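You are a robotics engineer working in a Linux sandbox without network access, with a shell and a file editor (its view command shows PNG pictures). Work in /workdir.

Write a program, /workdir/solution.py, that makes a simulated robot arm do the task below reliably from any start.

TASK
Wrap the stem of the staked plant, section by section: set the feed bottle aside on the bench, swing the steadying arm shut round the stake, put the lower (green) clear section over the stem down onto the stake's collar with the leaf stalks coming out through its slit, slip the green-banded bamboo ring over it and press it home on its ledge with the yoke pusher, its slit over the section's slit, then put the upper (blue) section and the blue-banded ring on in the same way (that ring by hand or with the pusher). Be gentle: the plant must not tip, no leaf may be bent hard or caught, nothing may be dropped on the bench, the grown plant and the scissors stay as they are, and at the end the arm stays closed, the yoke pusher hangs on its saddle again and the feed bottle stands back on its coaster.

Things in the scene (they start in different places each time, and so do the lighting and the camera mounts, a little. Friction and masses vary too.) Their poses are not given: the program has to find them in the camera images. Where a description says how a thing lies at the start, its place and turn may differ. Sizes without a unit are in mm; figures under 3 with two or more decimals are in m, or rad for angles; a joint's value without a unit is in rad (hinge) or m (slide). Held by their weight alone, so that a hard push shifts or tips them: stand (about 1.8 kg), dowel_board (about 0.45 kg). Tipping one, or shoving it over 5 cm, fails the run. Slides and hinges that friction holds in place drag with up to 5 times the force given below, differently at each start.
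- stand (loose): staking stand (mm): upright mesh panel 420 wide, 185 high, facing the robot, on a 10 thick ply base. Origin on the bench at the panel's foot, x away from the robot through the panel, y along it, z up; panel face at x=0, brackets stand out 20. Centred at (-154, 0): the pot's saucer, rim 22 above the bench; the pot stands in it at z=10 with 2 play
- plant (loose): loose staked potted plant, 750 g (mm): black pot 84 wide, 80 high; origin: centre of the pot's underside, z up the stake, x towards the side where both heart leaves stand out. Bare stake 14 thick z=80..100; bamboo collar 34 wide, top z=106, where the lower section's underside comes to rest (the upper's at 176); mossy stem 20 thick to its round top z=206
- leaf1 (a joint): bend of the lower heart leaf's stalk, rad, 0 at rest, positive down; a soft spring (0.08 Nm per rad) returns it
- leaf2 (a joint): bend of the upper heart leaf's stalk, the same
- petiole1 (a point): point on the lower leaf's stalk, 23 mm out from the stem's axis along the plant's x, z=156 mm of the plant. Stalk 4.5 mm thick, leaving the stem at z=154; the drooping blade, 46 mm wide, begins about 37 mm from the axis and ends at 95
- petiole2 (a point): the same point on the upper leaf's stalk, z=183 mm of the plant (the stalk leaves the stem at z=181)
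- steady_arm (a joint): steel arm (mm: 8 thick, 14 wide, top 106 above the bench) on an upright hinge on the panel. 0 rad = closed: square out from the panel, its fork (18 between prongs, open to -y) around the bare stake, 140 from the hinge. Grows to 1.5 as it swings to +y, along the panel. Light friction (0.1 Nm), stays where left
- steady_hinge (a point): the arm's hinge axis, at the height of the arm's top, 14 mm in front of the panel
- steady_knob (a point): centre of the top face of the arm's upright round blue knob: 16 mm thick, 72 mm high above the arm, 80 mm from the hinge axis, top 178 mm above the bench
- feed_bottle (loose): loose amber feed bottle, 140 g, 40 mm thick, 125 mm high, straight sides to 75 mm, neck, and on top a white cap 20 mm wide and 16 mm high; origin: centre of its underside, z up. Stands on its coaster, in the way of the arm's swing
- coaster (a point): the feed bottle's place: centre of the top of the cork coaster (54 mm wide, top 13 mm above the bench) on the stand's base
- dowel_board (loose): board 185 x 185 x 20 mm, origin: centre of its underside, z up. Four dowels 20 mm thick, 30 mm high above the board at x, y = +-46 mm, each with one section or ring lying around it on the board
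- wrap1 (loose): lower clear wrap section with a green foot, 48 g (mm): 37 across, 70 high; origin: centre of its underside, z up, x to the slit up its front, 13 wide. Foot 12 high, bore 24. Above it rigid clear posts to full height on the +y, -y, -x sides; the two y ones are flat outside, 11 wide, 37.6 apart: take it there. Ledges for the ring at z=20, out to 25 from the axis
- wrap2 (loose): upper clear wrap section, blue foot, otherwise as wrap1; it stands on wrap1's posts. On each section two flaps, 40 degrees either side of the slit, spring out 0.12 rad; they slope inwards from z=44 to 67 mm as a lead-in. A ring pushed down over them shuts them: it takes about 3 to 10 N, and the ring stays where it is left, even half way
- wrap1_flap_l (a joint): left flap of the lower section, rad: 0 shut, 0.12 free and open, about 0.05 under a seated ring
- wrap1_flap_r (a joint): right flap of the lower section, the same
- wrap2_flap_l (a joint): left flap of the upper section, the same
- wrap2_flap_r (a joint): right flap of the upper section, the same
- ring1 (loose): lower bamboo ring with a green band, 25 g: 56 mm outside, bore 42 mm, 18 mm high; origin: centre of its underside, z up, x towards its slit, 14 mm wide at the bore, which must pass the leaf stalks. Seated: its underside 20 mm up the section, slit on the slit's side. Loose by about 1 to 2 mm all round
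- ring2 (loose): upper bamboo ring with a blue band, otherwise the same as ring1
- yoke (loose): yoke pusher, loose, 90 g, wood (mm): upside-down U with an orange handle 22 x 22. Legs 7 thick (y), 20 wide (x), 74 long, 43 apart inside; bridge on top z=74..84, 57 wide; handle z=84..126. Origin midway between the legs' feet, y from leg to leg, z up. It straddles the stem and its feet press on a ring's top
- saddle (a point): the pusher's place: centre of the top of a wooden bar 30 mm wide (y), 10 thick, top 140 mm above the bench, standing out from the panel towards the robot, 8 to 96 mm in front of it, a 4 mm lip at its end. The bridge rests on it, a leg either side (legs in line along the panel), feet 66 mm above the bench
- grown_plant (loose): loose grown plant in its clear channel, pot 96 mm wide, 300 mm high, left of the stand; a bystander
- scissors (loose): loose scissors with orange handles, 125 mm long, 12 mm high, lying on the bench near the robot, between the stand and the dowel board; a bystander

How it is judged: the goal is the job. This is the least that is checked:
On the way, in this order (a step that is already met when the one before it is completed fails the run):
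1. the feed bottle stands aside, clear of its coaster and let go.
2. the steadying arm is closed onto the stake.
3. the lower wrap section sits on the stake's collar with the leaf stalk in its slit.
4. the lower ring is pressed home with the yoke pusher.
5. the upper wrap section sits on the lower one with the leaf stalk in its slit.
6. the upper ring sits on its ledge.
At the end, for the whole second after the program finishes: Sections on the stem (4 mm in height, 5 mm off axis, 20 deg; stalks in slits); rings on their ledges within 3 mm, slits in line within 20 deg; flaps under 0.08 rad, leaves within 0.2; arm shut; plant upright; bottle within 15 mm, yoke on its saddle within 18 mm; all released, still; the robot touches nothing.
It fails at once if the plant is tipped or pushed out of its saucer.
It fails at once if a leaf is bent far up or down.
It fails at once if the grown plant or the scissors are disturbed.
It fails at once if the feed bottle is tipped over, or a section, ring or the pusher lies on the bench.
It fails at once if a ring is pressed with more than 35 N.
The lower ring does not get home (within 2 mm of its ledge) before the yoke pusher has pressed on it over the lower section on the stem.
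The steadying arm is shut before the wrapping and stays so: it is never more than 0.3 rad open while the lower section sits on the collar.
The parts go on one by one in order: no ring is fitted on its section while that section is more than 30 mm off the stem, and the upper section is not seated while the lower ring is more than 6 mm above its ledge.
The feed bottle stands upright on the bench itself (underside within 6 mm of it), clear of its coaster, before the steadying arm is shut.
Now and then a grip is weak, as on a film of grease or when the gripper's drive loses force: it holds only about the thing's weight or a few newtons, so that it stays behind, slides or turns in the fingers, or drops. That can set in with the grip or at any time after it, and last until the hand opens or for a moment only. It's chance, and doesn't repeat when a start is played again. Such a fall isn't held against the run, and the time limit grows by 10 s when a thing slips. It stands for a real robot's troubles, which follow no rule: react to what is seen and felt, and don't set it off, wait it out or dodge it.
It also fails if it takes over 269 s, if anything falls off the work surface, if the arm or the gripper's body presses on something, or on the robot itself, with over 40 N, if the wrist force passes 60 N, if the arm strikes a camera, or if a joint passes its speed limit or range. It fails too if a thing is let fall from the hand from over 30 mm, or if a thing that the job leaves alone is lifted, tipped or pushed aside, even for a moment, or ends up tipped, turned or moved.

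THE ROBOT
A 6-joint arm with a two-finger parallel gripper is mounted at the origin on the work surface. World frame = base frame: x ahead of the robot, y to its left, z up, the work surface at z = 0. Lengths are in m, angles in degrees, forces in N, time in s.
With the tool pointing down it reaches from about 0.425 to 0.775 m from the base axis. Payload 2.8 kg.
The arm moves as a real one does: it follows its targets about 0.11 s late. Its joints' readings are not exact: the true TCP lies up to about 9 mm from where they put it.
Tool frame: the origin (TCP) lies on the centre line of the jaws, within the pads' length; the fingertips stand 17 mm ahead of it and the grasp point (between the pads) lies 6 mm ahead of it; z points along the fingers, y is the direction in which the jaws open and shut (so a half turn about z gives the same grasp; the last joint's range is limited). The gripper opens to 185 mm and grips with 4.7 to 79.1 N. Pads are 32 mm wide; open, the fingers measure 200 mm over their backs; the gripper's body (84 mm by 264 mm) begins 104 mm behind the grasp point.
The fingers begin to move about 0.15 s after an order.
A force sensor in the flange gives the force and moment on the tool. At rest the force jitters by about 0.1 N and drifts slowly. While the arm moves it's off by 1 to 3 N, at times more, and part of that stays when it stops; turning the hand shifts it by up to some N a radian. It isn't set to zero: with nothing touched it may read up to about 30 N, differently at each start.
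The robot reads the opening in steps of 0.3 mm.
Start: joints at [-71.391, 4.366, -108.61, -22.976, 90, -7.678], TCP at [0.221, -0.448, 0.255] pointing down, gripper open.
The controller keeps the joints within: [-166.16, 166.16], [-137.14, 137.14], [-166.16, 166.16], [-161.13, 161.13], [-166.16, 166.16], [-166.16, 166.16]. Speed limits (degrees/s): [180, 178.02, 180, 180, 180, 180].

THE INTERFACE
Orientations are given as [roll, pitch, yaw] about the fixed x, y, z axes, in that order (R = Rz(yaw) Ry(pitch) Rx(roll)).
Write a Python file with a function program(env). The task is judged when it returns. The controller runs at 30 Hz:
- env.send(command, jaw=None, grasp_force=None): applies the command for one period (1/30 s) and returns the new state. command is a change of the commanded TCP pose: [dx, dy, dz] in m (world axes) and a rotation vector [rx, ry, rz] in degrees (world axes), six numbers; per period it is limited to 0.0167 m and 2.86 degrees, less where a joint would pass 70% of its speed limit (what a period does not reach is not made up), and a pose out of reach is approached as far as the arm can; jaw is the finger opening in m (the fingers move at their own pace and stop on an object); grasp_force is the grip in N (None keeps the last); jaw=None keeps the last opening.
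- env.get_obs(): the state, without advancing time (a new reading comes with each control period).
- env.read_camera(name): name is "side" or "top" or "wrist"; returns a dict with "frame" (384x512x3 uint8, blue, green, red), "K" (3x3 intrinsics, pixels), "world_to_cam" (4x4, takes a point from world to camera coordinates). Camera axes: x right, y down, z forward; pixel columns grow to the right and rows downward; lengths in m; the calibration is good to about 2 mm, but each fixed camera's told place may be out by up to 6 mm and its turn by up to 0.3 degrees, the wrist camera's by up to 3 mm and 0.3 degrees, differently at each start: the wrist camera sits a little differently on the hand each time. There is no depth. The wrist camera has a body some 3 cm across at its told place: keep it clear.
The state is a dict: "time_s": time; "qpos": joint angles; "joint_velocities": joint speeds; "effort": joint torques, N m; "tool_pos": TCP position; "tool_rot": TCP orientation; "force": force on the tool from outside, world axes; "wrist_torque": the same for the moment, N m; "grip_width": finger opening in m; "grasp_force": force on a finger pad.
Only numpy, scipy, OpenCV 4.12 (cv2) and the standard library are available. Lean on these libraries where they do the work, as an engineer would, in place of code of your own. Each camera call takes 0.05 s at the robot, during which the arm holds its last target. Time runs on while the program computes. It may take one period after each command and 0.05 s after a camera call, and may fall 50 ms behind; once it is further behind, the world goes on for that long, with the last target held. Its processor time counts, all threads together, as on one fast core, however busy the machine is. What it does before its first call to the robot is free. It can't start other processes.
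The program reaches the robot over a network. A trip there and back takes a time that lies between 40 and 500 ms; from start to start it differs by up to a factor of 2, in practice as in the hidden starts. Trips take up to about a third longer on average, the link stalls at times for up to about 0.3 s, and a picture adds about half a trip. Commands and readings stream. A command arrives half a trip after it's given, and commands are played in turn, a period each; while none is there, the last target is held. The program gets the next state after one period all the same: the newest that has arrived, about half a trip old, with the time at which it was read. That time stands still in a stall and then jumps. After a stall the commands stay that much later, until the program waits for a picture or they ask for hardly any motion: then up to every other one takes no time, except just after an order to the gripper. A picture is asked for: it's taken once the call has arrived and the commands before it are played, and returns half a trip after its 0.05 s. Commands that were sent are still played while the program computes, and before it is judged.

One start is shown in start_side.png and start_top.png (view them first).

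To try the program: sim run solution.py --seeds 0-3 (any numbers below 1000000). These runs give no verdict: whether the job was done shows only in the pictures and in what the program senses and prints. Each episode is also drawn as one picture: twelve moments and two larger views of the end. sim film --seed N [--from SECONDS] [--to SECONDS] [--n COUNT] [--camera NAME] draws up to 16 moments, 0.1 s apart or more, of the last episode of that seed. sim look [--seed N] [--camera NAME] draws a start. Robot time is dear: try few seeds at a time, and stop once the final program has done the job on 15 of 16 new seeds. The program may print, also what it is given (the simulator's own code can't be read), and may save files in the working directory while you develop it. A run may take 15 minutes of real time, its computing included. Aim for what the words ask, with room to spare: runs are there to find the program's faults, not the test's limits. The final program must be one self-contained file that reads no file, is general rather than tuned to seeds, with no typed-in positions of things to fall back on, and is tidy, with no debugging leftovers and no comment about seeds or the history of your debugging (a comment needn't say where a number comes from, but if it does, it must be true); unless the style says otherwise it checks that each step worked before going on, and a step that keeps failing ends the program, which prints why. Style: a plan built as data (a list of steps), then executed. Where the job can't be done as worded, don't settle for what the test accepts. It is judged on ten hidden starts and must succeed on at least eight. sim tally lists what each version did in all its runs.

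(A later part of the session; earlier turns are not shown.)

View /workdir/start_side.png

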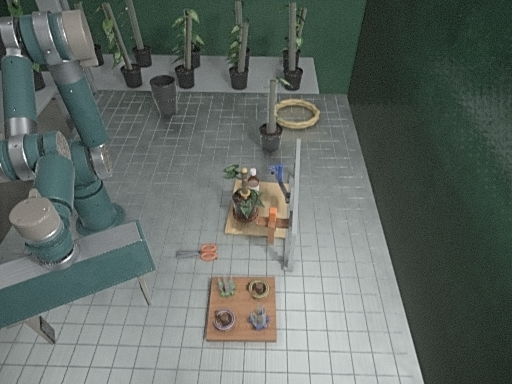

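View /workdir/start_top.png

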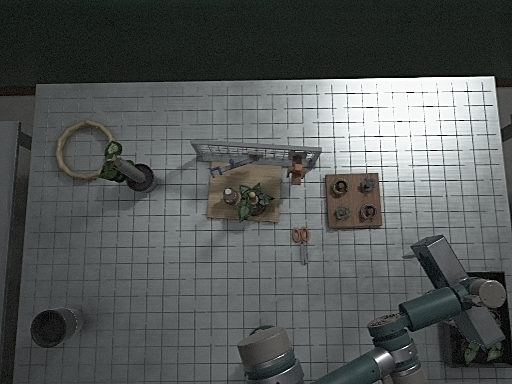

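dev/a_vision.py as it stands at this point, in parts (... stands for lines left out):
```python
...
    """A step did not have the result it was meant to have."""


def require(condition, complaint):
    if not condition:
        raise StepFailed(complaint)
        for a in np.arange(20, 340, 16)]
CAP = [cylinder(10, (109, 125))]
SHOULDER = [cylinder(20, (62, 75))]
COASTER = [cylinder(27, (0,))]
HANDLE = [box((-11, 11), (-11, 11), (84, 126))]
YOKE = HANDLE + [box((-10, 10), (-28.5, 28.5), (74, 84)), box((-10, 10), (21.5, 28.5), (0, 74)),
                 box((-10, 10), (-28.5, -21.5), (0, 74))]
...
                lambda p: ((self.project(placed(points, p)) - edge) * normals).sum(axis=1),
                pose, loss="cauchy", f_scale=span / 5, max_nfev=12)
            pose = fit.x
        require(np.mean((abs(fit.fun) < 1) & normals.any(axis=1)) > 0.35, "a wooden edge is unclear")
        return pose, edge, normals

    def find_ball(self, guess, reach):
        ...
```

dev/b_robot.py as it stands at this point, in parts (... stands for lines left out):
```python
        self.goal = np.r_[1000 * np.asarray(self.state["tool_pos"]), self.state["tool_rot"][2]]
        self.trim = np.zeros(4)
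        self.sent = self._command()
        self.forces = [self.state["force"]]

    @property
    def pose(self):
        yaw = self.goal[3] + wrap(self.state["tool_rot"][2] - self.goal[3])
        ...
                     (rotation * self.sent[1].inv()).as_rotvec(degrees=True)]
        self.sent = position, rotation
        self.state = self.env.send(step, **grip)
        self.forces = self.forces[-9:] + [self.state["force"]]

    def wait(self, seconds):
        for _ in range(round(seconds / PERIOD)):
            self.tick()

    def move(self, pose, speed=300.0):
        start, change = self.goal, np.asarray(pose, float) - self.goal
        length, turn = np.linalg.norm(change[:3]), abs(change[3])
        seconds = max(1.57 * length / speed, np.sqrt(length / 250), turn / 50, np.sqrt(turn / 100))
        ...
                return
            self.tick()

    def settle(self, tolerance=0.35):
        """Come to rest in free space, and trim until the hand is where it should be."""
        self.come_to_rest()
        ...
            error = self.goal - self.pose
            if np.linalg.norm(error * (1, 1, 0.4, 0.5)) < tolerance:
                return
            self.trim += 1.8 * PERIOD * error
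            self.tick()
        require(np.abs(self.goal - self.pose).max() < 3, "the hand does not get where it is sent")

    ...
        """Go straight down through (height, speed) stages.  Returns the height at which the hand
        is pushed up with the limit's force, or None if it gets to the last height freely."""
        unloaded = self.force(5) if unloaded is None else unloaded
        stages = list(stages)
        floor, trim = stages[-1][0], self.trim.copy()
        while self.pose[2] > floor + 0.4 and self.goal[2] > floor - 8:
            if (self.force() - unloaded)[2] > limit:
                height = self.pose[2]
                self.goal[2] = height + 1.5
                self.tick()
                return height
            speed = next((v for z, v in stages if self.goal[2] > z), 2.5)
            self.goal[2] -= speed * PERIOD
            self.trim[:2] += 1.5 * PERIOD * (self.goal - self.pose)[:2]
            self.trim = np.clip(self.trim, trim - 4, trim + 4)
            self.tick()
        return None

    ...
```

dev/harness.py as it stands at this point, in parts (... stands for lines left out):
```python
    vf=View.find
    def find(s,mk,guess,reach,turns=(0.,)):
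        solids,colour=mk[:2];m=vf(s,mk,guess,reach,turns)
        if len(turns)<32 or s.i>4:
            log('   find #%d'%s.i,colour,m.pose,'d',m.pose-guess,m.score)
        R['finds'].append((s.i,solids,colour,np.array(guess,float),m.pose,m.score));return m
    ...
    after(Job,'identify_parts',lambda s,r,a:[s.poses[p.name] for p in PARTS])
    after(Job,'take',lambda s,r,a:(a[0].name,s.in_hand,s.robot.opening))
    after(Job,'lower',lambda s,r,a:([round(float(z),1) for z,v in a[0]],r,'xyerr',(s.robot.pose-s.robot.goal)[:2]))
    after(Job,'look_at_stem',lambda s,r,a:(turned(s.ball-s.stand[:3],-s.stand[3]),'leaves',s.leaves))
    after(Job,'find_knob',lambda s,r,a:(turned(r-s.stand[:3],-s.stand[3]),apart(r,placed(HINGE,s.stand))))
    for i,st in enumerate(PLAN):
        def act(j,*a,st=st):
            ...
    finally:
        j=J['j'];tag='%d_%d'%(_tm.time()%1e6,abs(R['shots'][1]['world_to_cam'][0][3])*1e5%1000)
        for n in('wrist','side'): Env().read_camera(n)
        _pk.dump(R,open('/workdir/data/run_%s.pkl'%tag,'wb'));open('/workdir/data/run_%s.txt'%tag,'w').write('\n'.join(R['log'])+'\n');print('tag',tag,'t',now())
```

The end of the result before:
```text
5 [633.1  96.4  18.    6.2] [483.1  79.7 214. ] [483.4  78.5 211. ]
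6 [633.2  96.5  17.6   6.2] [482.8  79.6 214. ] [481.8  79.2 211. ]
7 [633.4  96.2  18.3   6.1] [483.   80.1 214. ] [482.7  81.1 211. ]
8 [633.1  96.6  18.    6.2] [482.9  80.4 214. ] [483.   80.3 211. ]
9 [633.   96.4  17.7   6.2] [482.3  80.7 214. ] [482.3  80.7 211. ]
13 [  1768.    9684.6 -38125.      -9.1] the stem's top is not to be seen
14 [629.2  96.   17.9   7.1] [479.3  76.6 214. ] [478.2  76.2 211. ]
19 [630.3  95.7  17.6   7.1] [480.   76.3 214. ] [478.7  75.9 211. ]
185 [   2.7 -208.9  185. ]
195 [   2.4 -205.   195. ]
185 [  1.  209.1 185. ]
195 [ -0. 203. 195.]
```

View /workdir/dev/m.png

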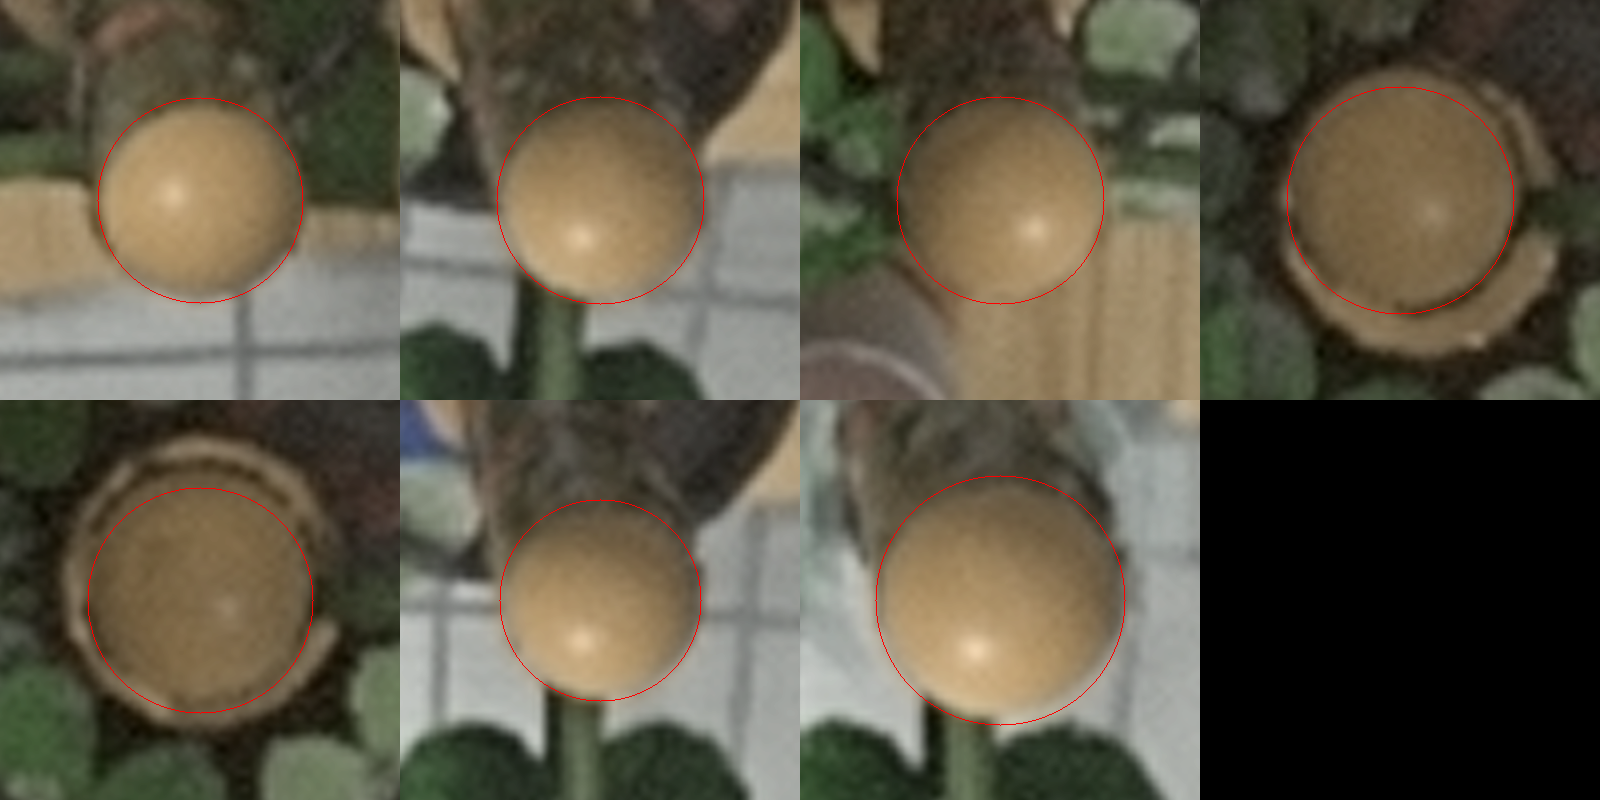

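```bash
cd /workdir; python3 - <<'E'
import sys;sys.path.insert(0,'dev')
from ed import edit
edit('dev/a_vision.py','COASTER = [cylinder(27, (0,))]\n','',
'''        require(np.mean((abs(fit.fun) < 1) & normals.any(axis=1)) > 0.35, "a wooden edge is unclear")
''','''        agreed = np.mean((abs(fit.fun) < 1) & normals.any(axis=1))
        require(agreed > 0.35 and np.abs(pose - guess).max() < 40, "a wooden edge is unclear")
''')
edit('dev/b_robot.py',
'''        self.forces = [self.state["force"]]
''','''        self.forces = [self.state["force"]]
        self.least_opening = None       # while something is held: narrower means it is gone
''',
'''        self.forces = self.forces[-9:] + [self.state["force"]]
''','''        self.forces = self.forces[-9:] + [self.state["force"]]
        if self.least_opening is not None and self.opening < self.least_opening:
            self.least_opening = None
            raise Dropped("the thing has slipped out of the hand")
''',
'''        start, change = self.goal,''','''        require(self.wrist_allows(pose), "the wrist cannot turn that far")
        start, change = self.goal,''',
'''            self.trim += 1.8 * PERIOD * error
''','''            self._adjust_trim(error)
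''',
'''        stages = list(stages)
        floor, trim = stages[-1][0], self.trim.copy()
''','''        floor = stages[-1][0]
''',
'''            self.trim[:2] += 1.5 * PERIOD * (self.goal - self.pose)[:2]
            self.trim = np.clip(self.trim, trim - 4, trim + 4)
''','''            self._adjust_trim((self.goal - self.pose) * (1, 1, 0, 0))
''',
'''    def settle(self''','''    def _adjust_trim(self, error):
        self.trim = np.clip(self.trim + 1.6 * PERIOD * np.clip(error, -2, 2), -5, 5)

    def settle(self''','> z), 2.5)','> z), 4.0)','floor - 8:','floor - 10:')
edit('dev/a_vision.py','''def require(''','''class Dropped(StepFailed):
    """The hand has lost what it held."""


def require(''')
s=open('dev/c_job.py').read()
a=s.index('    # ---- taking and letting go');b=s.index('def best(matches)')
s=s[:a]+'''    # ---- taking and letting go

    def take(self, thing, yaw):
        """Come down on a thing with the hand at this yaw, and grip it."""
        robot, pose = self.robot, self.poses[thing.name]
        turns = NEARBY if thing.slit else (0.0,)
        height = pose[2] + thing.tips + FINGERTIP
        robot.set_jaw(thing.width + 40, thing.force)
        self.travel((*pose[:2], height + thing.hover, yaw))
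        seen = robot.look().find(thing.mark, pose, 12, turns)
        if seen.score < SEEN:
            self.missing = thing
            raise StepFailed(f"the {thing.name} is not where it was")
        robot.set_jaw(thing.width + 18)
        robot.move((*seen.pose[:2], height + thing.hover, yaw + seen.pose[3] - pose[3]))
        pose = self.poses[thing.name] = seen.pose
        blocked = robot.feel_down([(height + 8, 60), (height, 20)], 7)
        require(blocked is None or blocked < height + 2, f"the fingers do not get round the {thing.name}")
        robot.settle(0.5)
        robot.jaw(0)
        require(abs(robot.opening - thing.width) < 3, f"the {thing.name} is not properly gripped")
        if thing.slit:
            gripped = robot.look().find(thing.mark, pose, 4, turns)
            pose = gripped.pose if gripped.score > SEEN else pose
        hand = robot.pose
        self.held, robot.least_opening = thing, thing.width - 8
        self.in_hand = np.r_[turned(pose[:3] - hand[:3], -hand[3]) * (1, 0, 1), wrap(pose[3] - hand[3])]
        if thing.flats:
            self.in_hand[3] = 180 * round(self.in_hand[3] / 180)

    def check_hold(self):
        """Look at the held thing.  Returns how far it has slid down the fingers, and allows for it."""
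        thing, view = self.held, self.robot.look()
        pose = self.held_pose()
        slides = np.arange(0.0, 25, 3)
        matches = [view.find(thing.mark, pose - (0, 0, s, 0), 1) for s in slides]
        seen = best(matches)
        if seen.score < SEEN or matches[0].score > 0.8 * seen.score and apart(matches[0].pose, pose) < thing.blur:
            return 0.0
        centre = np.vstack(thing.mark.solids).mean(axis=0)
        level, lowered = view.project(placed([centre, centre - (0, 0, 10)], pose))
        track = (lowered - level) / 10
        slide = np.clip((view.project(placed(centre, seen.pose)) - level) @ track / (track @ track), -5, 30)
        self.in_hand[2] -= slide
        print(f"The {thing.name} has slid about {slide:.0f} mm in the fingers.")
        return slide

    def lift_off(self):
        """Lift a little.  If the thing does not come along, set it back for a new grip."""
        robot, thing, rest = self.robot, self.held, self.poses[self.held.name]
        robot.move_z(robot.goal[2] + 9, 40)
        slide = self.check_hold()
        if abs(slide) > 3:
            self.lower([(rest[2], 12)], 4)
            self.let_go()
            self.poses[thing.name] = rest
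            raise StepFailed(f"the {thing.name} slips in the fingers")

    def let_go(self, spare=16):
        thing, self.held, self.robot.least_opening = self.held, None, None
        self.robot.wait(0.2)
        self.poses[thing.name] = self.held_pose()
        self.robot.jaw(thing.width + spare)

    def withdraw(self, rise):
        self.robot.move_z(self.robot.goal[2] + rise, 110)

    def work_in(self, pose, stages, limit, passed):
        """Lower the held thing from a pose.  If it is stopped above the height `passed`, lift it
        and try a little to each side.  Returns where it is stopped lower down, or None."""
        for nudge in NUDGES:
            self.travel(self.hand_for((*placed((*nudge, 0), pose), pose[3])))
            self.robot.settle()
            self.unloaded = self.robot.force(5)
            height = self.lower(stages, limit, self.unloaded)
            if height is None or height < passed:
                return height
            pose = np.r_[pose[:2], height + 4, pose[3]]
            self.robot.move_z(self.hand_for(pose)[2])
            pose[2] -= self.check_hold()
        raise StepFailed(f"the {self.held.name} keeps catching on its way down")

    # ---- after a failure

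    def recover(self, failure):
        """Get the hand out of the way, and note where a dropped thing was last held."""
        robot = self.robot
        if isinstance(failure, Dropped):
            self.poses[self.held.name] = self.held_pose()
            self.missing, self.held = self.held, None
            robot.jaw(self.missing.width + 16)
        elif not self.held:
            robot.jaw(min(robot.opening + 12, 185))
        robot.move_z(max(robot.goal[2], self.safe_height()), 120)

    def find_missing(self):
        """Search for a thing that is not where it was left, on every level it may stand on."""
        robot, thing = self.robot, self.missing
        last = self.poses[thing.name]
        robot.set_jaw(185)
        for place in (last, self.board, self.on_stand(-200, -130, 0), self.on_stand(-200, 70, 0)):
            self.travel(robot.camera_over(place[:3] + 50 * unit(self.stand[3]), self.safe_height(), self.stand[3]))
            robot.await_jaw()
            seen = best(self.sightings(robot.look(), thing, place))
            if seen.score > 0.45:
                self.poses[thing.name], self.missing = seen.pose, None
                return
        raise StepFailed(f"the {thing.name} is not found standing upright anywhere")

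    def sightings(self, view, thing, place):
        turns = (0.0,) if thing is BOTTLE else ALL_ROUND
        yield Match(place, 0.0)
        for level in (self.stand[2], self.stand[2] + BASE_TOP, self.board[2] + BOARD_TOP):
            pose = view.find(thing.mark, (*place[:2], level, 0), 130, turns).pose
            pose[2] = self.ground(pose)
            yield view.find(thing.mark, pose, 8, turns)
        if thing is PUSHER:
            yield view.find(thing.mark, self.saddle, 25, NEARBY)
        if thing.slit:
            for rise in (0,) if thing.flats else range(0, 41, 10):
                yield view.find(thing.mark, (*self.ball[:2], self.seat(thing) + rise, self.leaves), 4, NEARBY)

    def ground(self, point):
        """The height of the bench, or of what lies on it, under a point."""
        for solid, pose in ((BOARD[0], self.board), (COASTER, self.on_stand(*self.coaster)), (BASE[0], self.stand)):
            if cv2.pointPolygonTest(footprint(placed(solid, pose)), tuple(point[:2]), False) > 0:
                return pose[2] + solid[:, 2].max()
        return (self.stand[2] + self.board[2]) / 2

    # ---- the bottle

    def parking_spot(self):
        """Bare bench by the base's near left corner, in reach and far from the grown plant."""
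        spots = [self.on_stand(-255, y, 0) for y in range(120, 201, 20)]
        spots += [self.on_stand(x, 205, 0) for x in range(-230, -149, 20)]
        return max(spots, key=lambda s: min(apart(s, self.grown_pot), 220) + 2 * min(np.hypot(*s[:2]), 430)
                   - 0.1 * apart(s, self.on_stand(*self.coaster)))

    def carry_bottle(self, target):
        robot = self.robot
        if not self.held:
            self.take(BOTTLE, self.stand[3] - 90)
            self.lift_off()
        height = self.stand[2] + COASTER_TOP + 9 - self.in_hand[2]
        robot.move_z(max(height, robot.goal[2]), 60)
        over = self.hand_for((*target[:3], self.held_pose()[3]))
        robot.move((*over[:2], *robot.goal[2:]), 160)
        robot.settle(1.0)
        landed = self.lower([(target[2] + 6, 20), (target[2] - 7, 8)], 4)
        require(landed is not None, "the feed bottle does not touch down")
        self.let_go(30)
        self.withdraw(45)
        seen = robot.look().find(BOTTLE.mark, target, 15)
        self.poses[BOTTLE.name] = seen.pose
        require(seen.score > SEEN and apart(seen.pose, target) < 7, "the feed bottle is not standing in its place")

    def park_bottle(self):
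        self.carry_bottle(self.parking_spot())

    def return_bottle(self):
        self.carry_bottle(self.on_stand(*self.coaster))

    # ---- the steadying arm

    def shut_arm(self):
        """Lead the knob round between fingers that do not quite grip it."""
        robot, hinge, play = self.robot, placed(HINGE, self.stand), 2.0
        height = self.stand[2] + 158 + FINGERTIP

        def on_arc(swing):
            yaw = self.stand[3] - swing
            return np.r_[(hinge - 80 * unit(yaw))[:2], height, yaw]

        start, end = self.swing(self.knob), -np.degrees(play / 80)
        robot.set_jaw(34, 20)
        self.travel(on_arc(start) + (0, 0, 32, 0))
        robot.settle(1.0)
        require(robot.feel_down([(height, 40)], 6) is None, "the fingers do not get round the knob")
        robot.jaw(16 + 2 * play)
        unloaded = robot.force(5)
        for share in eased(0.6 + abs(start - end) / 35):
            require(np.linalg.norm(robot.force() - unloaded) < 40, "the steadying arm is blocked")
            robot.goal = on_arc(start + share * (end - start))
            robot.tick()
        robot.come_to_rest()
        robot.move(on_arc(end - np.clip(self.swing(robot.pose[:3]) - end, 0, 1.5)))    # the arm yields to the drag
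        robot.wait(0.2)
        robot.jaw(34)
        self.withdraw(30)
        self.check_arm()

    def check_arm(self):
        self.knob = self.find_knob(self.look_at_stand())
        require(self.swing(self.knob) < 2, "the steadying arm is not shut")

    # ---- sections and rings

    def seat(self, part):
        """The height of a part's underside once it is fitted."""
        below, rise = {WRAP2.name: (WRAP1, SECTION_HEIGHT), RING1.name: (WRAP1, LEDGE),
                       RING2.name: (WRAP2, LEDGE)}.get(part.name, (None, COLLAR_TOP))
        return (self.poses[below.name] if below else self.stand)[2] + rise

    def on_stem(self, part):
        return not self.held and apart(self.poses[part.name], self.ball) < 8

    def can_grip(self, part, yaw):
        pose = self.poses[part.name]
        return self.hand_fits(np.r_[pose[:2], pose[2] + part.tips + FINGERTIP, yaw])

    def fitting_yaw(self, part, slit):
        """A free yaw of the hand, if there is one, that leaves the slit facing away from the camera."""
        yaws = [wrap(slit + 180 + off) for off in ((0,) if part.flats else (0, -10, 10, -20, 20))]
        return next((yaw for yaw in yaws if self.can_grip(part, yaw)), None)

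    def turn_on_spot(self, part):
        """Where the stand or the wrist's range bars the grip for fitting, first turn the part."""
        slit = self.poses[part.name][3]
        pinch = part._replace(tips=SECTION_HEIGHT - 9) if part.flats else part
        turns = sorted(ALL_ROUND, key=abs)
        grips = [wrap(slit + t) for t in turns if abs(wrap(t, 180)) <= (0 if part.flats else 50)]
        for turn in (t for t in turns if self.fitting_yaw(part, slit + t - 5 * np.sign(t)) is not None):
            for yaw in sorted(grips, key=abs):
                if all(self.can_grip(pinch, y) for y in np.linspace(yaw, yaw + turn, 8)):
                    height = self.poses[part.name][2]
                    self.take(pinch, yaw)
                    for change in ((0, 0, 3, 0), (0, 0, 0, turn), (0, 0, -3, 0)):
                        self.robot.move(self.robot.goal + change)
                    self.robot.come_to_rest()
                    self.let_go()
                    self.poses[part.name][2] = height
                    self.withdraw(part.hover)
                    return
        raise StepFailed(f"no room for the hand at the {part.name}")

    def fetch(self, part):
        """Bring a part beside the stem's top, its slit on the leaves' side."""
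        if not self.held:
            if self.fitting_yaw(part, self.poses[part.name][3]) is None:
                self.turn_on_spot(part)
            yaw = self.fitting_yaw(part, self.poses[part.name][3])
            require(yaw is not None, f"the {part.name} is still turned awkwardly")
            self.take(part, yaw)
            self.lift_off()
            self.robot.move_z(self.robot.goal[2] + 26, 50)
        self.travel(self.hand_for((*self.on_stand(-180, -70, HEADROOM)[:3], self.leaves)))
        self.check_hold()

    def confirm_on_stem(self, part, height):
        """Draw the hand back and see that the part is round the stem, its slit at the stalks."""
        self.withdraw(max(self.stand[2] + 205, height + 90) - self.robot.goal[2])
        self.robot.jaw(90)
        seen = self.robot.look().find(part.mark, (*self.ball[:2], height, self.leaves), 4 if part.flats else 12, NEARBY)
        if seen.score < SEEN:
            self.missing = part
            raise StepFailed(f"the {part.name} is not to be seen on the stem")
        require(abs(wrap(seen.pose[3] - self.leaves)) < 15, f"the slit of the {part.name} is turned away")
        self.poses[part.name] = seen.pose

    def press_with_fingers(self, opening, top, limit):
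        """Put the fingertips down either side of the stem.  Returns their height at this force."""
        robot = self.robot
        robot.set_jaw(opening, 30)
        self.travel((*top[:2], top[2] + 42 + FINGERTIP, wrap(top[3] + 180)))
        robot.await_jaw()
        robot.settle()
        stages = [(top[2] + FINGERTIP + 5, 14), (top[2] + FINGERTIP - 6, 6)]
        height = robot.feel_down(stages, limit)
        require(height is not None, "nothing is felt under the fingertips")
        return height - FINGERTIP

    def fit_section(self, section):
        seat, top = self.seat(section), self.stand[2] + STEM_TOP
        if self.on_stem(section):
            pose = self.poses[section.name]
            height = self.press_with_fingers(30, (*pose[:2], seat + SECTION_HEIGHT, pose[3]), 4) - SECTION_HEIGHT
        else:
            self.fetch(section)
            height = self.work_in(np.r_[self.ball[:2], top + 8, self.leaves],
                                  [(top - 14, 14), (seat + 6, 28), (seat - 8, 7)], 4, seat + 4)
            require(height is not None, f"the {section.name} finds nothing to stand on")
            self.let_go()
        require(-7 < height - seat < 4, f"the {section.name} is not down on its seat")
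        self.confirm_on_stem(section, height)

    def slip_ring(self, ring, section, gap):
        """Push a ring over its section's flaps, down to this gap above the ledge."""
        if self.on_stem(ring):
            return
        below, seat = self.poses[section.name], self.seat(ring)
        posts = below[2] + SECTION_HEIGHT
        self.fetch(ring)
        start = np.r_[placed((0.5, 0, 0), below)[:2], max(self.stand[2] + STEM_TOP, posts) + 10,
                      self.leaves + wrap(below[3] - self.leaves) / 2]
        self.robot.move_z(max(self.hand_for(start)[2], self.robot.goal[2]))
        self.work_in(start, [(posts + 6, 28), (posts - 7, 12)], 4.5, posts - 3)
        stages = [(seat + gap, 16)] if gap else [(seat + 4, 16), (seat - 2, 6)]
        stopped = self.lower(stages, PRESS, self.unloaded)
        self.felt[ring.name] = stopped
        self.let_go()
        self.confirm_on_stem(ring, self.poses[ring.name][2])

    def is_home(self, ring):
        height = self.felt.get(ring.name)
        return height is not None and height < self.seat(ring) + 1.5

    def finish_ring(self, ring, section):
        """Unless the ring was felt to reach its ledge, press it there with the fingertips."""
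        if not self.is_home(ring):
            top = self.poses[section.name] + (0, 0, LEDGE + RING_HEIGHT, 0)
            self.felt[ring.name] = self.press_with_fingers(45, top, PRESS) - RING_HEIGHT
            require(self.is_home(ring), f"the {ring.name} does not go home")
            self.confirm_on_stem(ring, self.seat(ring))

    # ---- the pusher

    def see_pusher(self):
        """Find the pusher on its saddle, from straight above."""
        self.robot.set_jaw(100)
        self.travel(self.robot.camera_over(self.saddle, self.safe_height(), self.stand[3]))
        guess = np.r_[self.saddle[:2], self.stand[2] + PUSHER_FEET, self.stand[3]]
        seen = self.robot.look().find(PUSHER.mark, guess, 30, NEARBY)
        require(seen.score > SEEN, "the yoke pusher is not on its saddle")
        self.saddle = self.poses[PUSHER.name] = seen.pose

    def press_ring(self, ring, section):
        robot, below = self.robot, self.poses[section.name]
        if not self.held:
            self.take(PUSHER, wrap(self.poses[PUSHER.name][3], 180))
            self.lift_off()
        robot.move_z(self.safe_height(), 170)
        home, posts = self.seat(ring) + RING_HEIGHT, below[2] + SECTION_HEIGHT
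        start = np.r_[placed((1, 0, 0), below)[:2], self.stand[2] + HEADROOM, below[3] + 180 + self.in_hand[3]]
        self.travel(self.hand_for(start))
        self.check_hold()
        height = self.work_in(start, [(posts + 8, 45), (home + 5, 15), (home - 7, 6)], PRESS, home + 4)
        self.withdraw(45)
        require(height is not None, f"the {ring.name} is not felt to reach its ledge")

    def hang_pusher(self):
        rest = self.saddle[2]
        if not self.held and apart(self.poses[PUSHER.name], self.saddle) > 8:
            self.take(PUSHER, wrap(self.poses[PUSHER.name][3], 180))
            self.lift_off()
        if self.held:
            start = np.r_[self.saddle[:2], rest + 100, self.stand[3] + self.in_hand[3]]
            height = self.work_in(start, [(rest + 68, 30), (rest + 10, 55), (rest - 9, 9)], 4.5, rest + 25)
            require(height is not None, "the yoke pusher does not come to rest on its saddle")
            self.let_go(30)
        self.robot.set_jaw(PUSHER.width + 40)
        self.travel(np.r_[self.saddle[:2], rest + PUSHER.tips + FINGERTIP + PUSHER.hover, self.stand[3]])
        seen = self.robot.look().find(PUSHER.mark, self.saddle, 25)
        self.poses[PUSHER.name] = seen.pose
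        require(seen.score > SEEN and apart(seen.pose, self.saddle) <= 8, "the yoke pusher is not in its place")

    def stand_clear(self):
        self.robot.move_z(self.safe_height() + 30)
        self.robot.come_to_rest()


'''+s[b:]
a=s.index('    def look_at_stem');b=s.index('    # ---- moving about')
s=s[:a]+'''    def look_at_stand(self):
        """The stand creeps when pushed: find it and the stem's top anew, with the hand over the
        stem as it is when a part goes on."""
        self.robot.set_jaw(185 if self.robot.goal[2] > self.safe_height() - 50 else 110)
        self.travel((*self.ball[:2], self.stand[2] + 255, wrap(self.leaves + 180)))
        view = self.robot.look()
        ball, saddle = (turned(p[:3] - self.stand[:3], -self.stand[3]) for p in (self.ball, self.saddle))
        base = view.trace_rim(BASE_RIM, self.stand + (0, 0, BASE_TOP, 0))[0]
        self.stand = np.r_[base[:2], self.stand[2], base[3]]
        self.saddle = self.on_stand(*saddle)
        self.ball = view.on_level(view.find_ball(placed(ball, self.stand), 6), self.ball[2])
        return view

'''.replace("185 if self.robot.goal[2] > self.safe_height() - 50 else 110","130")+s[b:]
a=s.index('PLAN = [')
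s=s[:a]+'''PLAN = [
    Step("find the stand and the board", Job.overview),
    Step("survey with the wrist camera", Job.survey),
    Step("find the leaves and the bottle", Job.look_at_plant),
    Step("set the bottle aside", Job.park_bottle),
    Step("shut the steadying arm", Job.shut_arm),
    Step("fit the lower section", Job.fit_section, (WRAP1,)),
    Step("slip on the lower ring", Job.slip_ring, (RING1, WRAP1, 16)),
    Step("find the pusher", Job.see_pusher),
    Step("press the lower ring home", Job.press_ring, (RING1, WRAP1)),
    Step("hang up the pusher", Job.hang_pusher),
    Step("find the stem again", Job.look_at_stand),
    Step("fit the upper section", Job.fit_section, (WRAP2,)),
    Step("slip on the upper ring", Job.slip_ring, (RING2, WRAP2, 0)),
    Step("see the upper ring home", Job.finish_ring, (RING2, WRAP2)),
    Step("put the bottle back", Job.return_bottle),
    Step("stand clear", Job.stand_clear),
]
ATTEMPTS = 3


def carry_out(job, step):
    """Try a step until it works.  Returns whether it did."""
    for attempt in range(1, ATTEMPTS + 1):
        try:
            if job.missing:
                job.find_missing()
            step.action(job, *step.arguments)
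            return True
        except StepFailed as failure:
            print(f"Attempt {attempt} to {step.title}: {failure}.")
            job.recover(failure)
    return False


def program(env):
    job = Job(env)
    for step in PLAN:
        if not carry_out(job, step):
            print(f"Stopped: could not {step.title}.")
            return
    print("The stem is wrapped.")
'''
open('dev/c_job.py','w').write(s)
s=open('dev/c_job.py').read()
a=s.index('# mark: what');b=s.index('PARTS = ')
s=s[:a]+'''Thing = namedtuple("Thing", [
    "name",
    "mark",     # what the camera looks for
    "blur",     # how far off that mark may seem when the thing is held
    "width",    # of the grip
    "tips",     # height of the fingertips on the thing
    "force",    # of the grip
    "hover",    # how far above the grip the hand stops for a look
    "slit",     # whether it has one
    "flats",    # whether it is gripped on flat sides, which square it in the hand
])
WRAP1 = Thing("lower section", Mark(LEDGES, "green"), 1.1, 37.6, 44, 25, 42, True, True)
WRAP2 = WRAP1._replace(name="upper section", mark=Mark(LEDGES, "blue"))
RING1 = Thing("lower ring", Mark(BAND, "green band"), 1.0, 56, 2.5, 15, 80, True, False)
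RING2 = RING1._replace(name="upper ring", mark=Mark(BAND, "blue band"))
BOTTLE = Thing("feed bottle", Mark(SHOULDER, "amber", CAP), 2.2, 20, 107, 35, 45, False, False)
PUSHER = Thing("yoke pusher", Mark(YOKE, "red"), 3.0, 22, 87, 35, 55, False, True)
'''+s[b:]
open('dev/c_job.py','w').write(s)
edit('dev/c_job.py','PARTS = (WRAP1, RING1, WRAP2, RING2)\n','',
'NEARBY = np.arange(-12.0, 13, 6)\n','''NEARBY = np.arange(-12.0, 13, 6)
NUDGES = [(0, 0), (-1.6, 0), (0, 1.6), (0, -1.6), (1.6, 0)]
SEEN = 0.3                  # the least score that counts as a match
PRESS = 16                  # a ring that stands this force is on its ledge
''',
'''        self.stand = self.board''','''        self.missing = None     # a thing that has to be searched for
        self.unloaded = None    # the force reading before the held thing touched anything
        self.felt = {}          # heights at which the rings were stopped, by name
        self.stand = self.board''',
'robot.view(stand_shots[0]), np.arange(-90.0, 5, 3))','robot.view(stand_shots[0]))','def find_knob(self, view, swings)','def find_knob(self, view)','2, swings)','2, np.arange(-90.0, 5, 3))',
'''    def swing(self):
        """How far open the steadying arm is."""''','''    def swing(self, knob):
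        """How far open the steadying arm is with its knob here."""''','self.stand) - self.knob))','self.stand) - knob))',
'''        self.poses[BOTTLE.name] = self.coaster = bottle.pose
''','''        self.poses[BOTTLE.name] = bottle.pose
        self.coaster = turned(bottle.pose[:3] - self.stand[:3], -self.stand[3])
''',
'''        return self.stand[2] + HEADROOM + max(hanging, FINGERTIP)
''','''        upper = self.poses.get(WRAP2.name)
        built = upper is not None and self.held is not WRAP2 and apart(upper, self.ball) < 8
        return self.stand[2] + HEADROOM + (40 if built else 0) + max(hanging, FINGERTIP)
''',
'''        self.travel(self.hand_for((*self.on_stand(-180, -70, HEADROOM)[:3], self.leaves)))
''','''        self.travel((*self.on_stand(-180, -70, 0)[:2], self.safe_height(), wrap(self.leaves - self.in_hand[3])))
''','''        self.robot.move_z(max(self.hand_for(start)[2], self.robot.goal[2]))
''','',
'''        robot.move_z(max(robot.goal[2], self.safe_height()), 120)
''','''        try:
            robot.move_z(max(robot.goal[2], self.safe_height()), 120)
        except Dropped as drop:
            self.recover(drop)
''')
edit('dev/a_vision.py','HANDLE = [','COASTER = cylinder(27, (0,))\nHANDLE = [')
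edit('dev/harness.py','in PARTS','in (WRAP1,RING1,WRAP2,RING2)',"'look_at_stem',lambda s,r,a:(","'look_at_stand',lambda s,r,a:(s.stand,","apart(r,placed(HINGE,s.stand))","apart(r,placed(HINGE,s.stand)),'swing',s.swing(r)","J={}","J={};w0=_tm.time()","'t',now())","'t',now(),'wall',round(_tm.time()-w0))",
"        if len(turns)<32 or s.i>4:","        if reach==1 and R['finds'][-1][0]==s.i: return m\n        if len(turns)<32 or s.i>4:")
E
sh dev/build.sh; time sim run dev/run.py --seeds 0-2; for f in $(ls -t data/*.txt|head -3); do echo $f; cat $f; done
```

```text
seed 0: ran (53.08 s, 1.14 s of it while the program computed)
  peaks (forces smoothed over 0.04 s; joint_speed as a share of its limit): {'wrist_N': 35.46, 'joint_speed': 0.47}
  printed:
    Attempt 1 to shut the steadying arm: a wooden edge is unclear.
    Attempt 2 to shut the steadying arm: the fingers do not get round the knob.
    Attempt 3 to shut the steadying arm: the fingers do not get round the knob.
    Stopped: could not shut the steadying arm.
    tag 220273_172 t 51.2 wall 174
seed 1: ran (122.02 s, 1.11 s of it while the program computed)
  peaks (forces smoothed over 0.04 s; joint_speed as a share of its limit): {'wrist_N': 20.71, 'joint_speed': 0.46}
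  printed:
    Attempt 1 to shut the steadying arm: the steadying arm is not shut.
    The yoke pusher has slid about 8 mm in the fingers.
    Attempt 1 to press the lower ring home: the yoke pusher slips in the fingers.
    The yoke pusher has slid about 8 mm in the fingers.
    Attempt 2 to press the lower ring home: the yoke pusher slips in the fingers.
    The yoke pusher has slid about 12 mm in the fingers.
    Attempt 3 to press the lower ring home: the yoke pusher slips in the fingers.
    Stopped: could not press the lower ring home.
    tag 220488_4 t 120.075 wall 391
seed 2: ran (164.37 s, 0.83 s of it while the program computed)
  peaks (forces smoothed over 0.04 s; joint_speed as a share of its limit): {'wrist_N': 25.15, 'joint_speed': 0.59}
  printed:
    The yoke pusher has slid about 1 mm in the fingers.
    The stem is wrapped.
    tag 220627_561 t 162.6667 wall 527
seed 0 drawn, picture: /workdir/pics/film_9_0.png
seed 1 drawn, picture: /workdir/pics/film_9_1.png
seed 2 drawn, picture: /workdir/pics/film_9_2.png
3 run
data/run_220627_561.txt
   0.2 find the stand and the board
   0.4    find #1 wood [644.7  37.6  -0.   -5.8] d [108.8   0.7   0.   -5.8] 0.85
   0.4    find #1 wood [ 506.9 -292.7   -0.    -7.4] d [55.1 82.3  0.  -1.5] 1.00
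   0.4    find #1 red [576.5 -87.8  66.   -5.8] d [-1.3 18.6  0.   0. ] 0.73
   0.4    find #1 black [631.6 440.4  -0.   -5.8] d [ 43.8 -25.2   0.    0. ] 0.53
   0.4 survey with the wrist camera
  20.2    calibrate [2.43, -1.81, -2.17, -0.12, -0.01, -0.82, -0.15, 0.78] board [ 506.9 -293.7    6.    -7.4] stand [643.5  38.7   8.1  -5.8] ball [-151.1    0.3  206. ]
  20.2    identify_parts [ 454.9 -334.    26.  -154.5] [ 559.5 -253.7   26.  -164.9] [ 467.1 -241.2   26.  -142.7] [ 545.7 -346.3   26.   162. ]
  20.2    find #5 blue [631.   40.    8.1 -71.6] d [  1.4  -0.1   0.  -65.7] 0.69
  20.2    find #5 blue [630.1  40.1   8.1 -71.6] d [-0.9  0.   0.   0. ] 0.60
  20.2    find_knob [-46.3  73.    0. ] 79.81 swing 66.10
  20.2 find the leaves and the bottle
  21.6    find #9 amber [517.2 132.5  21.1  -5.8] d [-10.1   1.6   0.    0. ] 0.71
  21.6 set the bottle aside
  23.1    find #10 amber [518.  132.7  21.1  -5.8] d [0.8 0.2 0.  0. ] 0.66
  26.8    take feed bottle [  -0.7   -0.  -122.6   90. ] 19.17
  27.5    find #11 amber [518.9 132.9  29.9  -5.8] d [0.7 0.2 0.  0. ] 0.58
  31.4    lower [14.1, 1.1] 7.18 xyerr [0.7 0.2]
  33.4    find #12 amber [401.9 183.9   8.1  -5.8] d [-0.1  0.   0.   0. ] 0.91
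  33.4 shut the steadying arm
  43.4    look_at_stand [639.2  38.4   8.1  -4.9] [-151.5    0.3  206. ] leaves 152.02
  43.4    find #13 blue [628.5  34.    8.1  -8.6] d [ 3.2 -5.6  0.  -3.6] 0.34
  43.4    find #13 blue [627.4  35.7   8.1  -8.6] d [-1.   1.7  0.   0. ] 0.63
  43.4    find_knob [-91.3   1.4   0. ] 77.31 swing 1.01
  43.4 fit the lower section
  46.9    find #14 green [ 456.2 -334.5   26.  -158.2] d [ 1.2 -0.5  0.  -3.7] 0.76
  50.9    find #15 green [ 456.6 -334.5   26.  -157.5] d [ 0.4 -0.1  0.   0.7] 0.55
  50.9    take lower section [   1.1    0.   -59.9 -180. ] 37.38
  51.7    find #16 green [ 456.6 -334.3   35.7 -158.2] d [-0.1  0.4 -0.   0. ] 0.59
  55.6    find #17 green [ 455.   -17.5  241.2 -208.1] d [0.1 0.6 0.  0. ] 0.70
  63.5    lower [210.1, 130.1, 116.1] 121.60 xyerr [ 0.6 -0.1]
  65.7    find #18 green [489.1  52.  121.6 152.3] d [0.8 0.3 0.  0.3] 0.51
  65.7 slip on the lower ring
  69.1    find #19 green band [ 559.6 -254.5   26.  -165.6] d [ 0.2 -0.8  0.  -0.7] 0.97
  72.2    find #20 green band [ 560.3 -254.9   26.  -165.6] d [ 0.6 -0.4  0.  -0. ] 1.01
  72.2    take lower ring [  0.3  -0.  -18.1 160. ] 56.22
  73.0    find #21 green band [ 558.9 -254.3   33.4  194.4] d [ 0.6 -0.8  0.   0. ] 0.99
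  76.7    find #22 green band [453.9 -17.7 240.2 151.9] d [-0.1 -0.4  0.   0. ] 1.01
  80.7    lower [197.6, 184.6] None xyerr [-0.1  0.4]
  82.5    lower [157.6] None xyerr [-0.3 -0.5]
  85.3    find #23 green band [487.6  51.1 156.4 153.8] d [-0.7 -0.7 -0.   1.7] 0.83
  85.3 find the pusher
  86.8    find #24 red [570.7 -90.   74.1  -3.6] d [-3.4 -1.   0.   1.4] 0.85
  86.8 press the lower ring home
  88.3    find #25 red [571.  -89.2  74.1  -3.6] d [0.3 0.9 0.  0. ] 0.84
  90.7    take yoke pusher [  -0.1    0.  -102.7    0. ] 21.77
  91.3    find #26 red [572.5 -88.7  82.1  -3.6] d [1.9 0.5 0.  0. ] 0.59
  94.2    find #27 red [487.   53.2 240.7 -27.7] d [-1.2  0.6  0.   0. ] 0.63
  99.1    lower [199.6, 164.6, 152.6] 160.91 xyerr [1.  0.5]
  99.8 hang up the pusher
 107.3    lower [142.1, 84.1, 65.1] 73.58 xyerr [0.6 0.8]
 109.0    find #28 red [571.2 -87.9  74.1  -3.6] d [0.5 2.2 0.  0. ] 0.92
 109.0 find the stem again
 110.7 fit the upper section
 113.6    find #30 blue [ 467.9 -241.5   26.  -144.7] d [ 0.9 -0.3 -0.  -2. ] 0.71
 116.3    find #31 blue [ 468.  -241.1   26.  -145.1] d [ 0.1  0.4  0.  -0.3] 0.56
 116.3    take upper section [ -0.1   0.  -60.5 180. ] 37.38
 117.0    find #32 blue [ 467.4 -240.5   34.3  215.3] d [-0.   0.3 -0.   0. ] 0.59
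 120.7    find #33 blue [454.7 -15.7 241.6 152. ] d [0.1 0.1 0.  0. ] 0.65
 126.1    lower [210.1, 197.6, 183.6] 192.14 xyerr [0.6 0.5]
 128.1    find #34 blue [488.   52.2 192.1 151.2] d [-0.4  1.   0.  -0.8] 0.78
 128.1 slip on the upper ring
 132.2    find #35 blue band [ 544.  -344.7   26.   161.7] d [-1.8  1.6  0.  -0.4] 1.01
 135.3    find #36 blue band [ 544.6 -345.    26.   161.6] d [ 0.6 -0.3  0.  -0. ] 1.01
 135.3    take upper ring [  0.6  -0.  -18.3 179.9] 55.90
 136.1    find #37 blue band [ 543.1 -344.7   33.4  161.6] d [ 0.  -0.7  0.   0. ] 0.99
 140.4    find #38 blue band [454.3 -17.2 280.7 152. ] d [-0.5 -0.3 -0.   0. ] 1.02
 144.0    lower [268.1, 255.1] None xyerr [ 0.  -0.5]
 148.1    lower [216.1, 210.1] 210.89 xyerr [ 1.6 -0.4]
 151.1    find #39 blue band [486.5  52.1 210.8 152. ] d [-1.9  0.9  0.  -0. ] 0.90
 151.1 see the upper ring home
 151.1 put the bottle back
 153.7    find #40 amber [401.8 184.    8.1  -5.8] d [-0.1  0.   0.   0. ] 0.91
 155.9    take feed bottle [  -0.3   -0.  -123.    89.1] 19.17
 156.6    find #41 amber [401.8 183.9  16.4  -5.8] d [0.3 0.1 0.  0. ] 0.73
 159.6    lower [27.1, 14.1] 21.85 xyerr [ 0.3 -0.4]
 161.4    find #42 amber [510.7 129.7  21.1  -4.9] d [-0.7 -0.6  0.   0. ] 0.62
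 161.4 stand clear
data/run_220488_4.txt
   0.1 find the stand and the board
   0.3    find #1 wood [627.9 101.2   0.    6.3] d [ 82.8 103.6   0.    6.3] 0.81
   0.3    find #1 wood [ 415.5 -315.9    0.     9.3] d [-110.5   26.8    0.     3. ] 1.03
   0.3    find #1 red [584.6 -34.6  66.    6.3] d [-8. 19.  0.  0.] 0.76
   0.3    find #1 black [568.2 425.    0.    6.3] d [ 85.8 -82.7   0.    0. ] 0.60
   0.3 survey with the wrist camera
  20.2    calibrate [1.33, 0.2, -1.38, -0.06, 0.18, -0.74, -0.11, 1.04] board [ 421.2 -324.9    5.4    9.4] stand [633.2  96.2   8.    6.2] ball [-151.    -0.1  206. ]
  20.2    identify_parts [ 384.4 -378.8   25.4 -114.1] [ 369.1 -287.    25.4  163.9] [ 474.1 -362.6   25.4  145.3] [ 459.6 -271.4   25.4 -123.5]
  20.2    find #5 blue [622.1  95.5   8.  -57.5] d [  2.9   0.8   0.  -63.6] 0.72
  20.2    find #5 blue [622.8  96.3   8.  -57.5] d [0.7 0.8 0.  0. ] 0.74
  20.2    find_knob [-45.8  72.9   0. ] 79.58 swing 66.43
  20.2 find the leaves and the bottle
  22.0    find #9 amber [487.3 167.8  21.    6.2] d [-12.9   5.5   0.    0. ] 0.68
  22.0 set the bottle aside
  23.6    find #10 amber [488.4 167.9  21.    6.2] d [1.1 0.1 0.  0. ] 0.60
  25.9    take feed bottle [   0.    -0.  -123.6   90. ] 19.17
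  26.6    find #11 amber [488.3 168.7  29.3   6.2] d [0.2 0.8 0.  0. ] 0.57
  30.6    lower [14.0, 1.0] 7.62 xyerr [0.6 0.5]
  32.4    find #12 amber [401.1 278.5   8.    6.2] d [-1.2  1.1  0.   0. ] 0.91
  32.4 shut the steadying arm
  43.9    look_at_stand [628.2  88.9   8.    8.5] [-151.6   -0.5  206. ] leaves 182.25
  43.9    find #13 blue [616.5  86.    8.   -3.3] d [  2.2  -0.8   0.  -11.8] 0.61
  43.9    find #13 blue [616.4  84.4   8.   -3.3] d [-0.1 -1.6  0.   0. ] 0.67
  43.9    find_knob [-90.6  13.6   0. ] 77.79 swing 10.10
  43.9 FAILED the steadying arm is not shut
  44.7 shut the steadying arm
  51.7    look_at_stand [627.9  88.4   8.    8.3] [-151.2   -0.7  206. ] leaves 182.25
  51.7    find #14 blue [617.9  82.1   8.    5.4] d [ 3.8 -4.2  0.  -2.9] 0.33
  51.7    find #14 blue [616.9  83.3   8.    5.4] d [-1.   1.2  0.   0. ] 0.69
  51.7    find_knob [-91.5   0.6   0. ] 77.55 swing 0.47
  51.7 fit the lower section
  55.7    find #15 green [ 384.9 -379.5   25.4 -116. ] d [ 0.5 -0.7  0.  -1.9] 0.67
  58.4    find #16 green [ 385.3 -379.5   25.4 -116.1] d [ 0.5  0.   0.  -0.1] 0.57
  58.4    take lower section [  0.2  -0.  -60.5 180. ] 37.38
  59.2    find #17 green [ 385.  -379.    33.6  244. ] d [ 0.3 -0.4 -0.   0. ] 0.59
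  63.8    find #18 green [459.2  -6.6 240.1 182.3] d [ 0. -0.  0.  0.] 0.67
  71.4    lower [210.0, 130.0, 116.0] 121.07 xyerr [ 0.7 -0.2]
  73.7    find #19 green [479.   66.7 121.1 181.5] d [ 0.6  0.8  0.  -0.7] 0.51
  73.7 slip on the lower ring
  77.5    find #20 green band [ 370.3 -287.    25.4  164.6] d [1.2 0.  0.  0.8] 0.98
  81.0    find #21 green band [ 371.2 -287.9   25.4  163.6] d [ 0.9 -1.   0.  -1.1] 1.04
  81.0    take lower ring [  1.2  -0.  -17.7 179. ] 55.90
  81.9    find #22 green band [ 370.7 -287.5   33.8  163.6] d [ 0.2 -0.6 -0.   0. ] 1.03
  85.9    find #23 green band [460.   -7.7 239.4 182.2] d [ 0.4 -0.5  0.   0. ] 1.03
  89.8    lower [197.1, 184.1] None xyerr [-0. -0.]
  91.7    lower [157.1] None xyerr [-0.3 -0.1]
  94.5    find #24 green band [477.1  66.2 156.  181.4] d [-1.3  0.3  0.  -0.8] 0.91
  94.5 find the pusher
  96.1    find #25 red [588.6 -52.1  74.    7.7] d [ 4.3 -8.   0.  -0.6] 0.80
  96.1 press the lower ring home
  97.7    find #26 red [587.1 -51.9  74.    7.7] d [-1.6  0.2  0.   0. ] 0.77
 101.5    take yoke pusher [  -0.2   -0.  -102.7    0. ] 21.77
 102.1    find #27 red [591.2 -50.1  82.7   7.8] d [4.9 1.  0.  0. ] 0.50
 103.0    lower [74.0] None xyerr [1.1 0.7]
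 103.9 FAILED the yoke pusher slips in the fingers
 105.5 press the lower ring home
 106.2    find #28 red [586.2 -50.5  74.    7.7] d [-0.9  1.5  0.   0. ] 0.85
 109.2    take yoke pusher [   0.1    0.  -102.8    0. ] 21.77
 109.8    find #29 red [591.2 -50.   82.    7.7] d [5.4 1.  0.  0. ] 0.51
 109.8    lower [74.0] None xyerr [-0.5 -0.5]
 110.8 FAILED the yoke pusher slips in the fingers
 112.4 press the lower ring home
 113.1    find #30 red [586.1 -50.5  74.    7.7] d [-0.1 -0.1  0.   0. ] 0.85
 116.9    take yoke pusher [   0.3    0.  -102.5    0. ] 22.10
 117.5    find #31 red [591.9 -50.2  83.1   7.7] d [5.3 1.1 0.  0. ] 0.37
 117.5    lower [74.0] None xyerr [ 0.2 -0.8]
 118.5 FAILED the yoke pusher slips in the fingers
data/run_220273_172.txt
   0.2 find the stand and the board
   0.4    find #1 wood [632.7 -83.6   0.   -6.7] d [ 91.1 -91.2   0.   -6.7] 0.78
   0.4    find #1 wood [ 402.8 -323.5    0.   -29.6] d [-31.1 169.8   0.  -22.9] 1.06
   0.4    find #1 red [ 566.  -212.4   66.    -6.7] d [ 2.3 14.1  0.   0. ] 0.70
   0.4    find #1 black [638.  459.7   0.   -6.7] d [ 55.9 114.5   0.    0. ] 0.46
   0.4 survey with the wrist camera
  19.8    calibrate [1.69, -3.21, -1.01, -0.05, 0.34, -0.53, -0.06, 0.94] board [ 405.9 -323.4    5.3  -29.5] stand [634.  -82.7   7.6  -6.8] ball [-150.8   -0.2  206. ]
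  19.8    identify_parts [ 468.8 -305.7   25.3  167.6] [ 423.7 -387.1   25.3 -153.1] [ 388.8 -261.    25.3  136.5] [ 341.  -341.9   25.3  128.9]
  19.8    find #5 blue [620.9 -81.7   7.6 -69. ] d [  0.8  -0.7   0.  -62.2] 0.74
  19.8    find #5 blue [622.6 -80.9   7.6 -69. ] d [1.8 0.8 0.  0. ] 0.76
  19.8    find_knob [-48.8  71.2   0. ] 79.29 swing 63.94
  19.8 find the leaves and the bottle
  21.9    find #9 amber [517.6  11.8  20.6  -6.8] d [-1.8  0.3  0.   0. ] 0.49
  21.9 set the bottle aside
  23.7    find #10 amber [518.4  11.9  20.6  -6.8] d [0.9 0.1 0.  0. ] 0.51
  26.6    take feed bottle [  -0.1   -0.  -122.6   90. ] 19.17
  27.4    find #11 amber [518.6  11.8  28.9  -6.8] d [ 0.6 -0.5  0.   0. ] 0.45
  31.1    lower [13.6, 0.6] 11.48 xyerr [ 0.6 -0.2]
  33.1    find #12 amber [508.8 138.    7.6  -6.8] d [-0.5 -0.6  0.   0. ] 0.64
  33.1 shut the steadying arm
  43.5 FAILED a wooden edge is unclear
  44.4 shut the steadying arm
  47.3 FAILED the fingers do not get round the knob
  48.6 shut the steadying arm
  49.9 FAILED the fingers do not get round the knob

real	9m0.033s
user	0m0.053s
sys	0m0.023s
```

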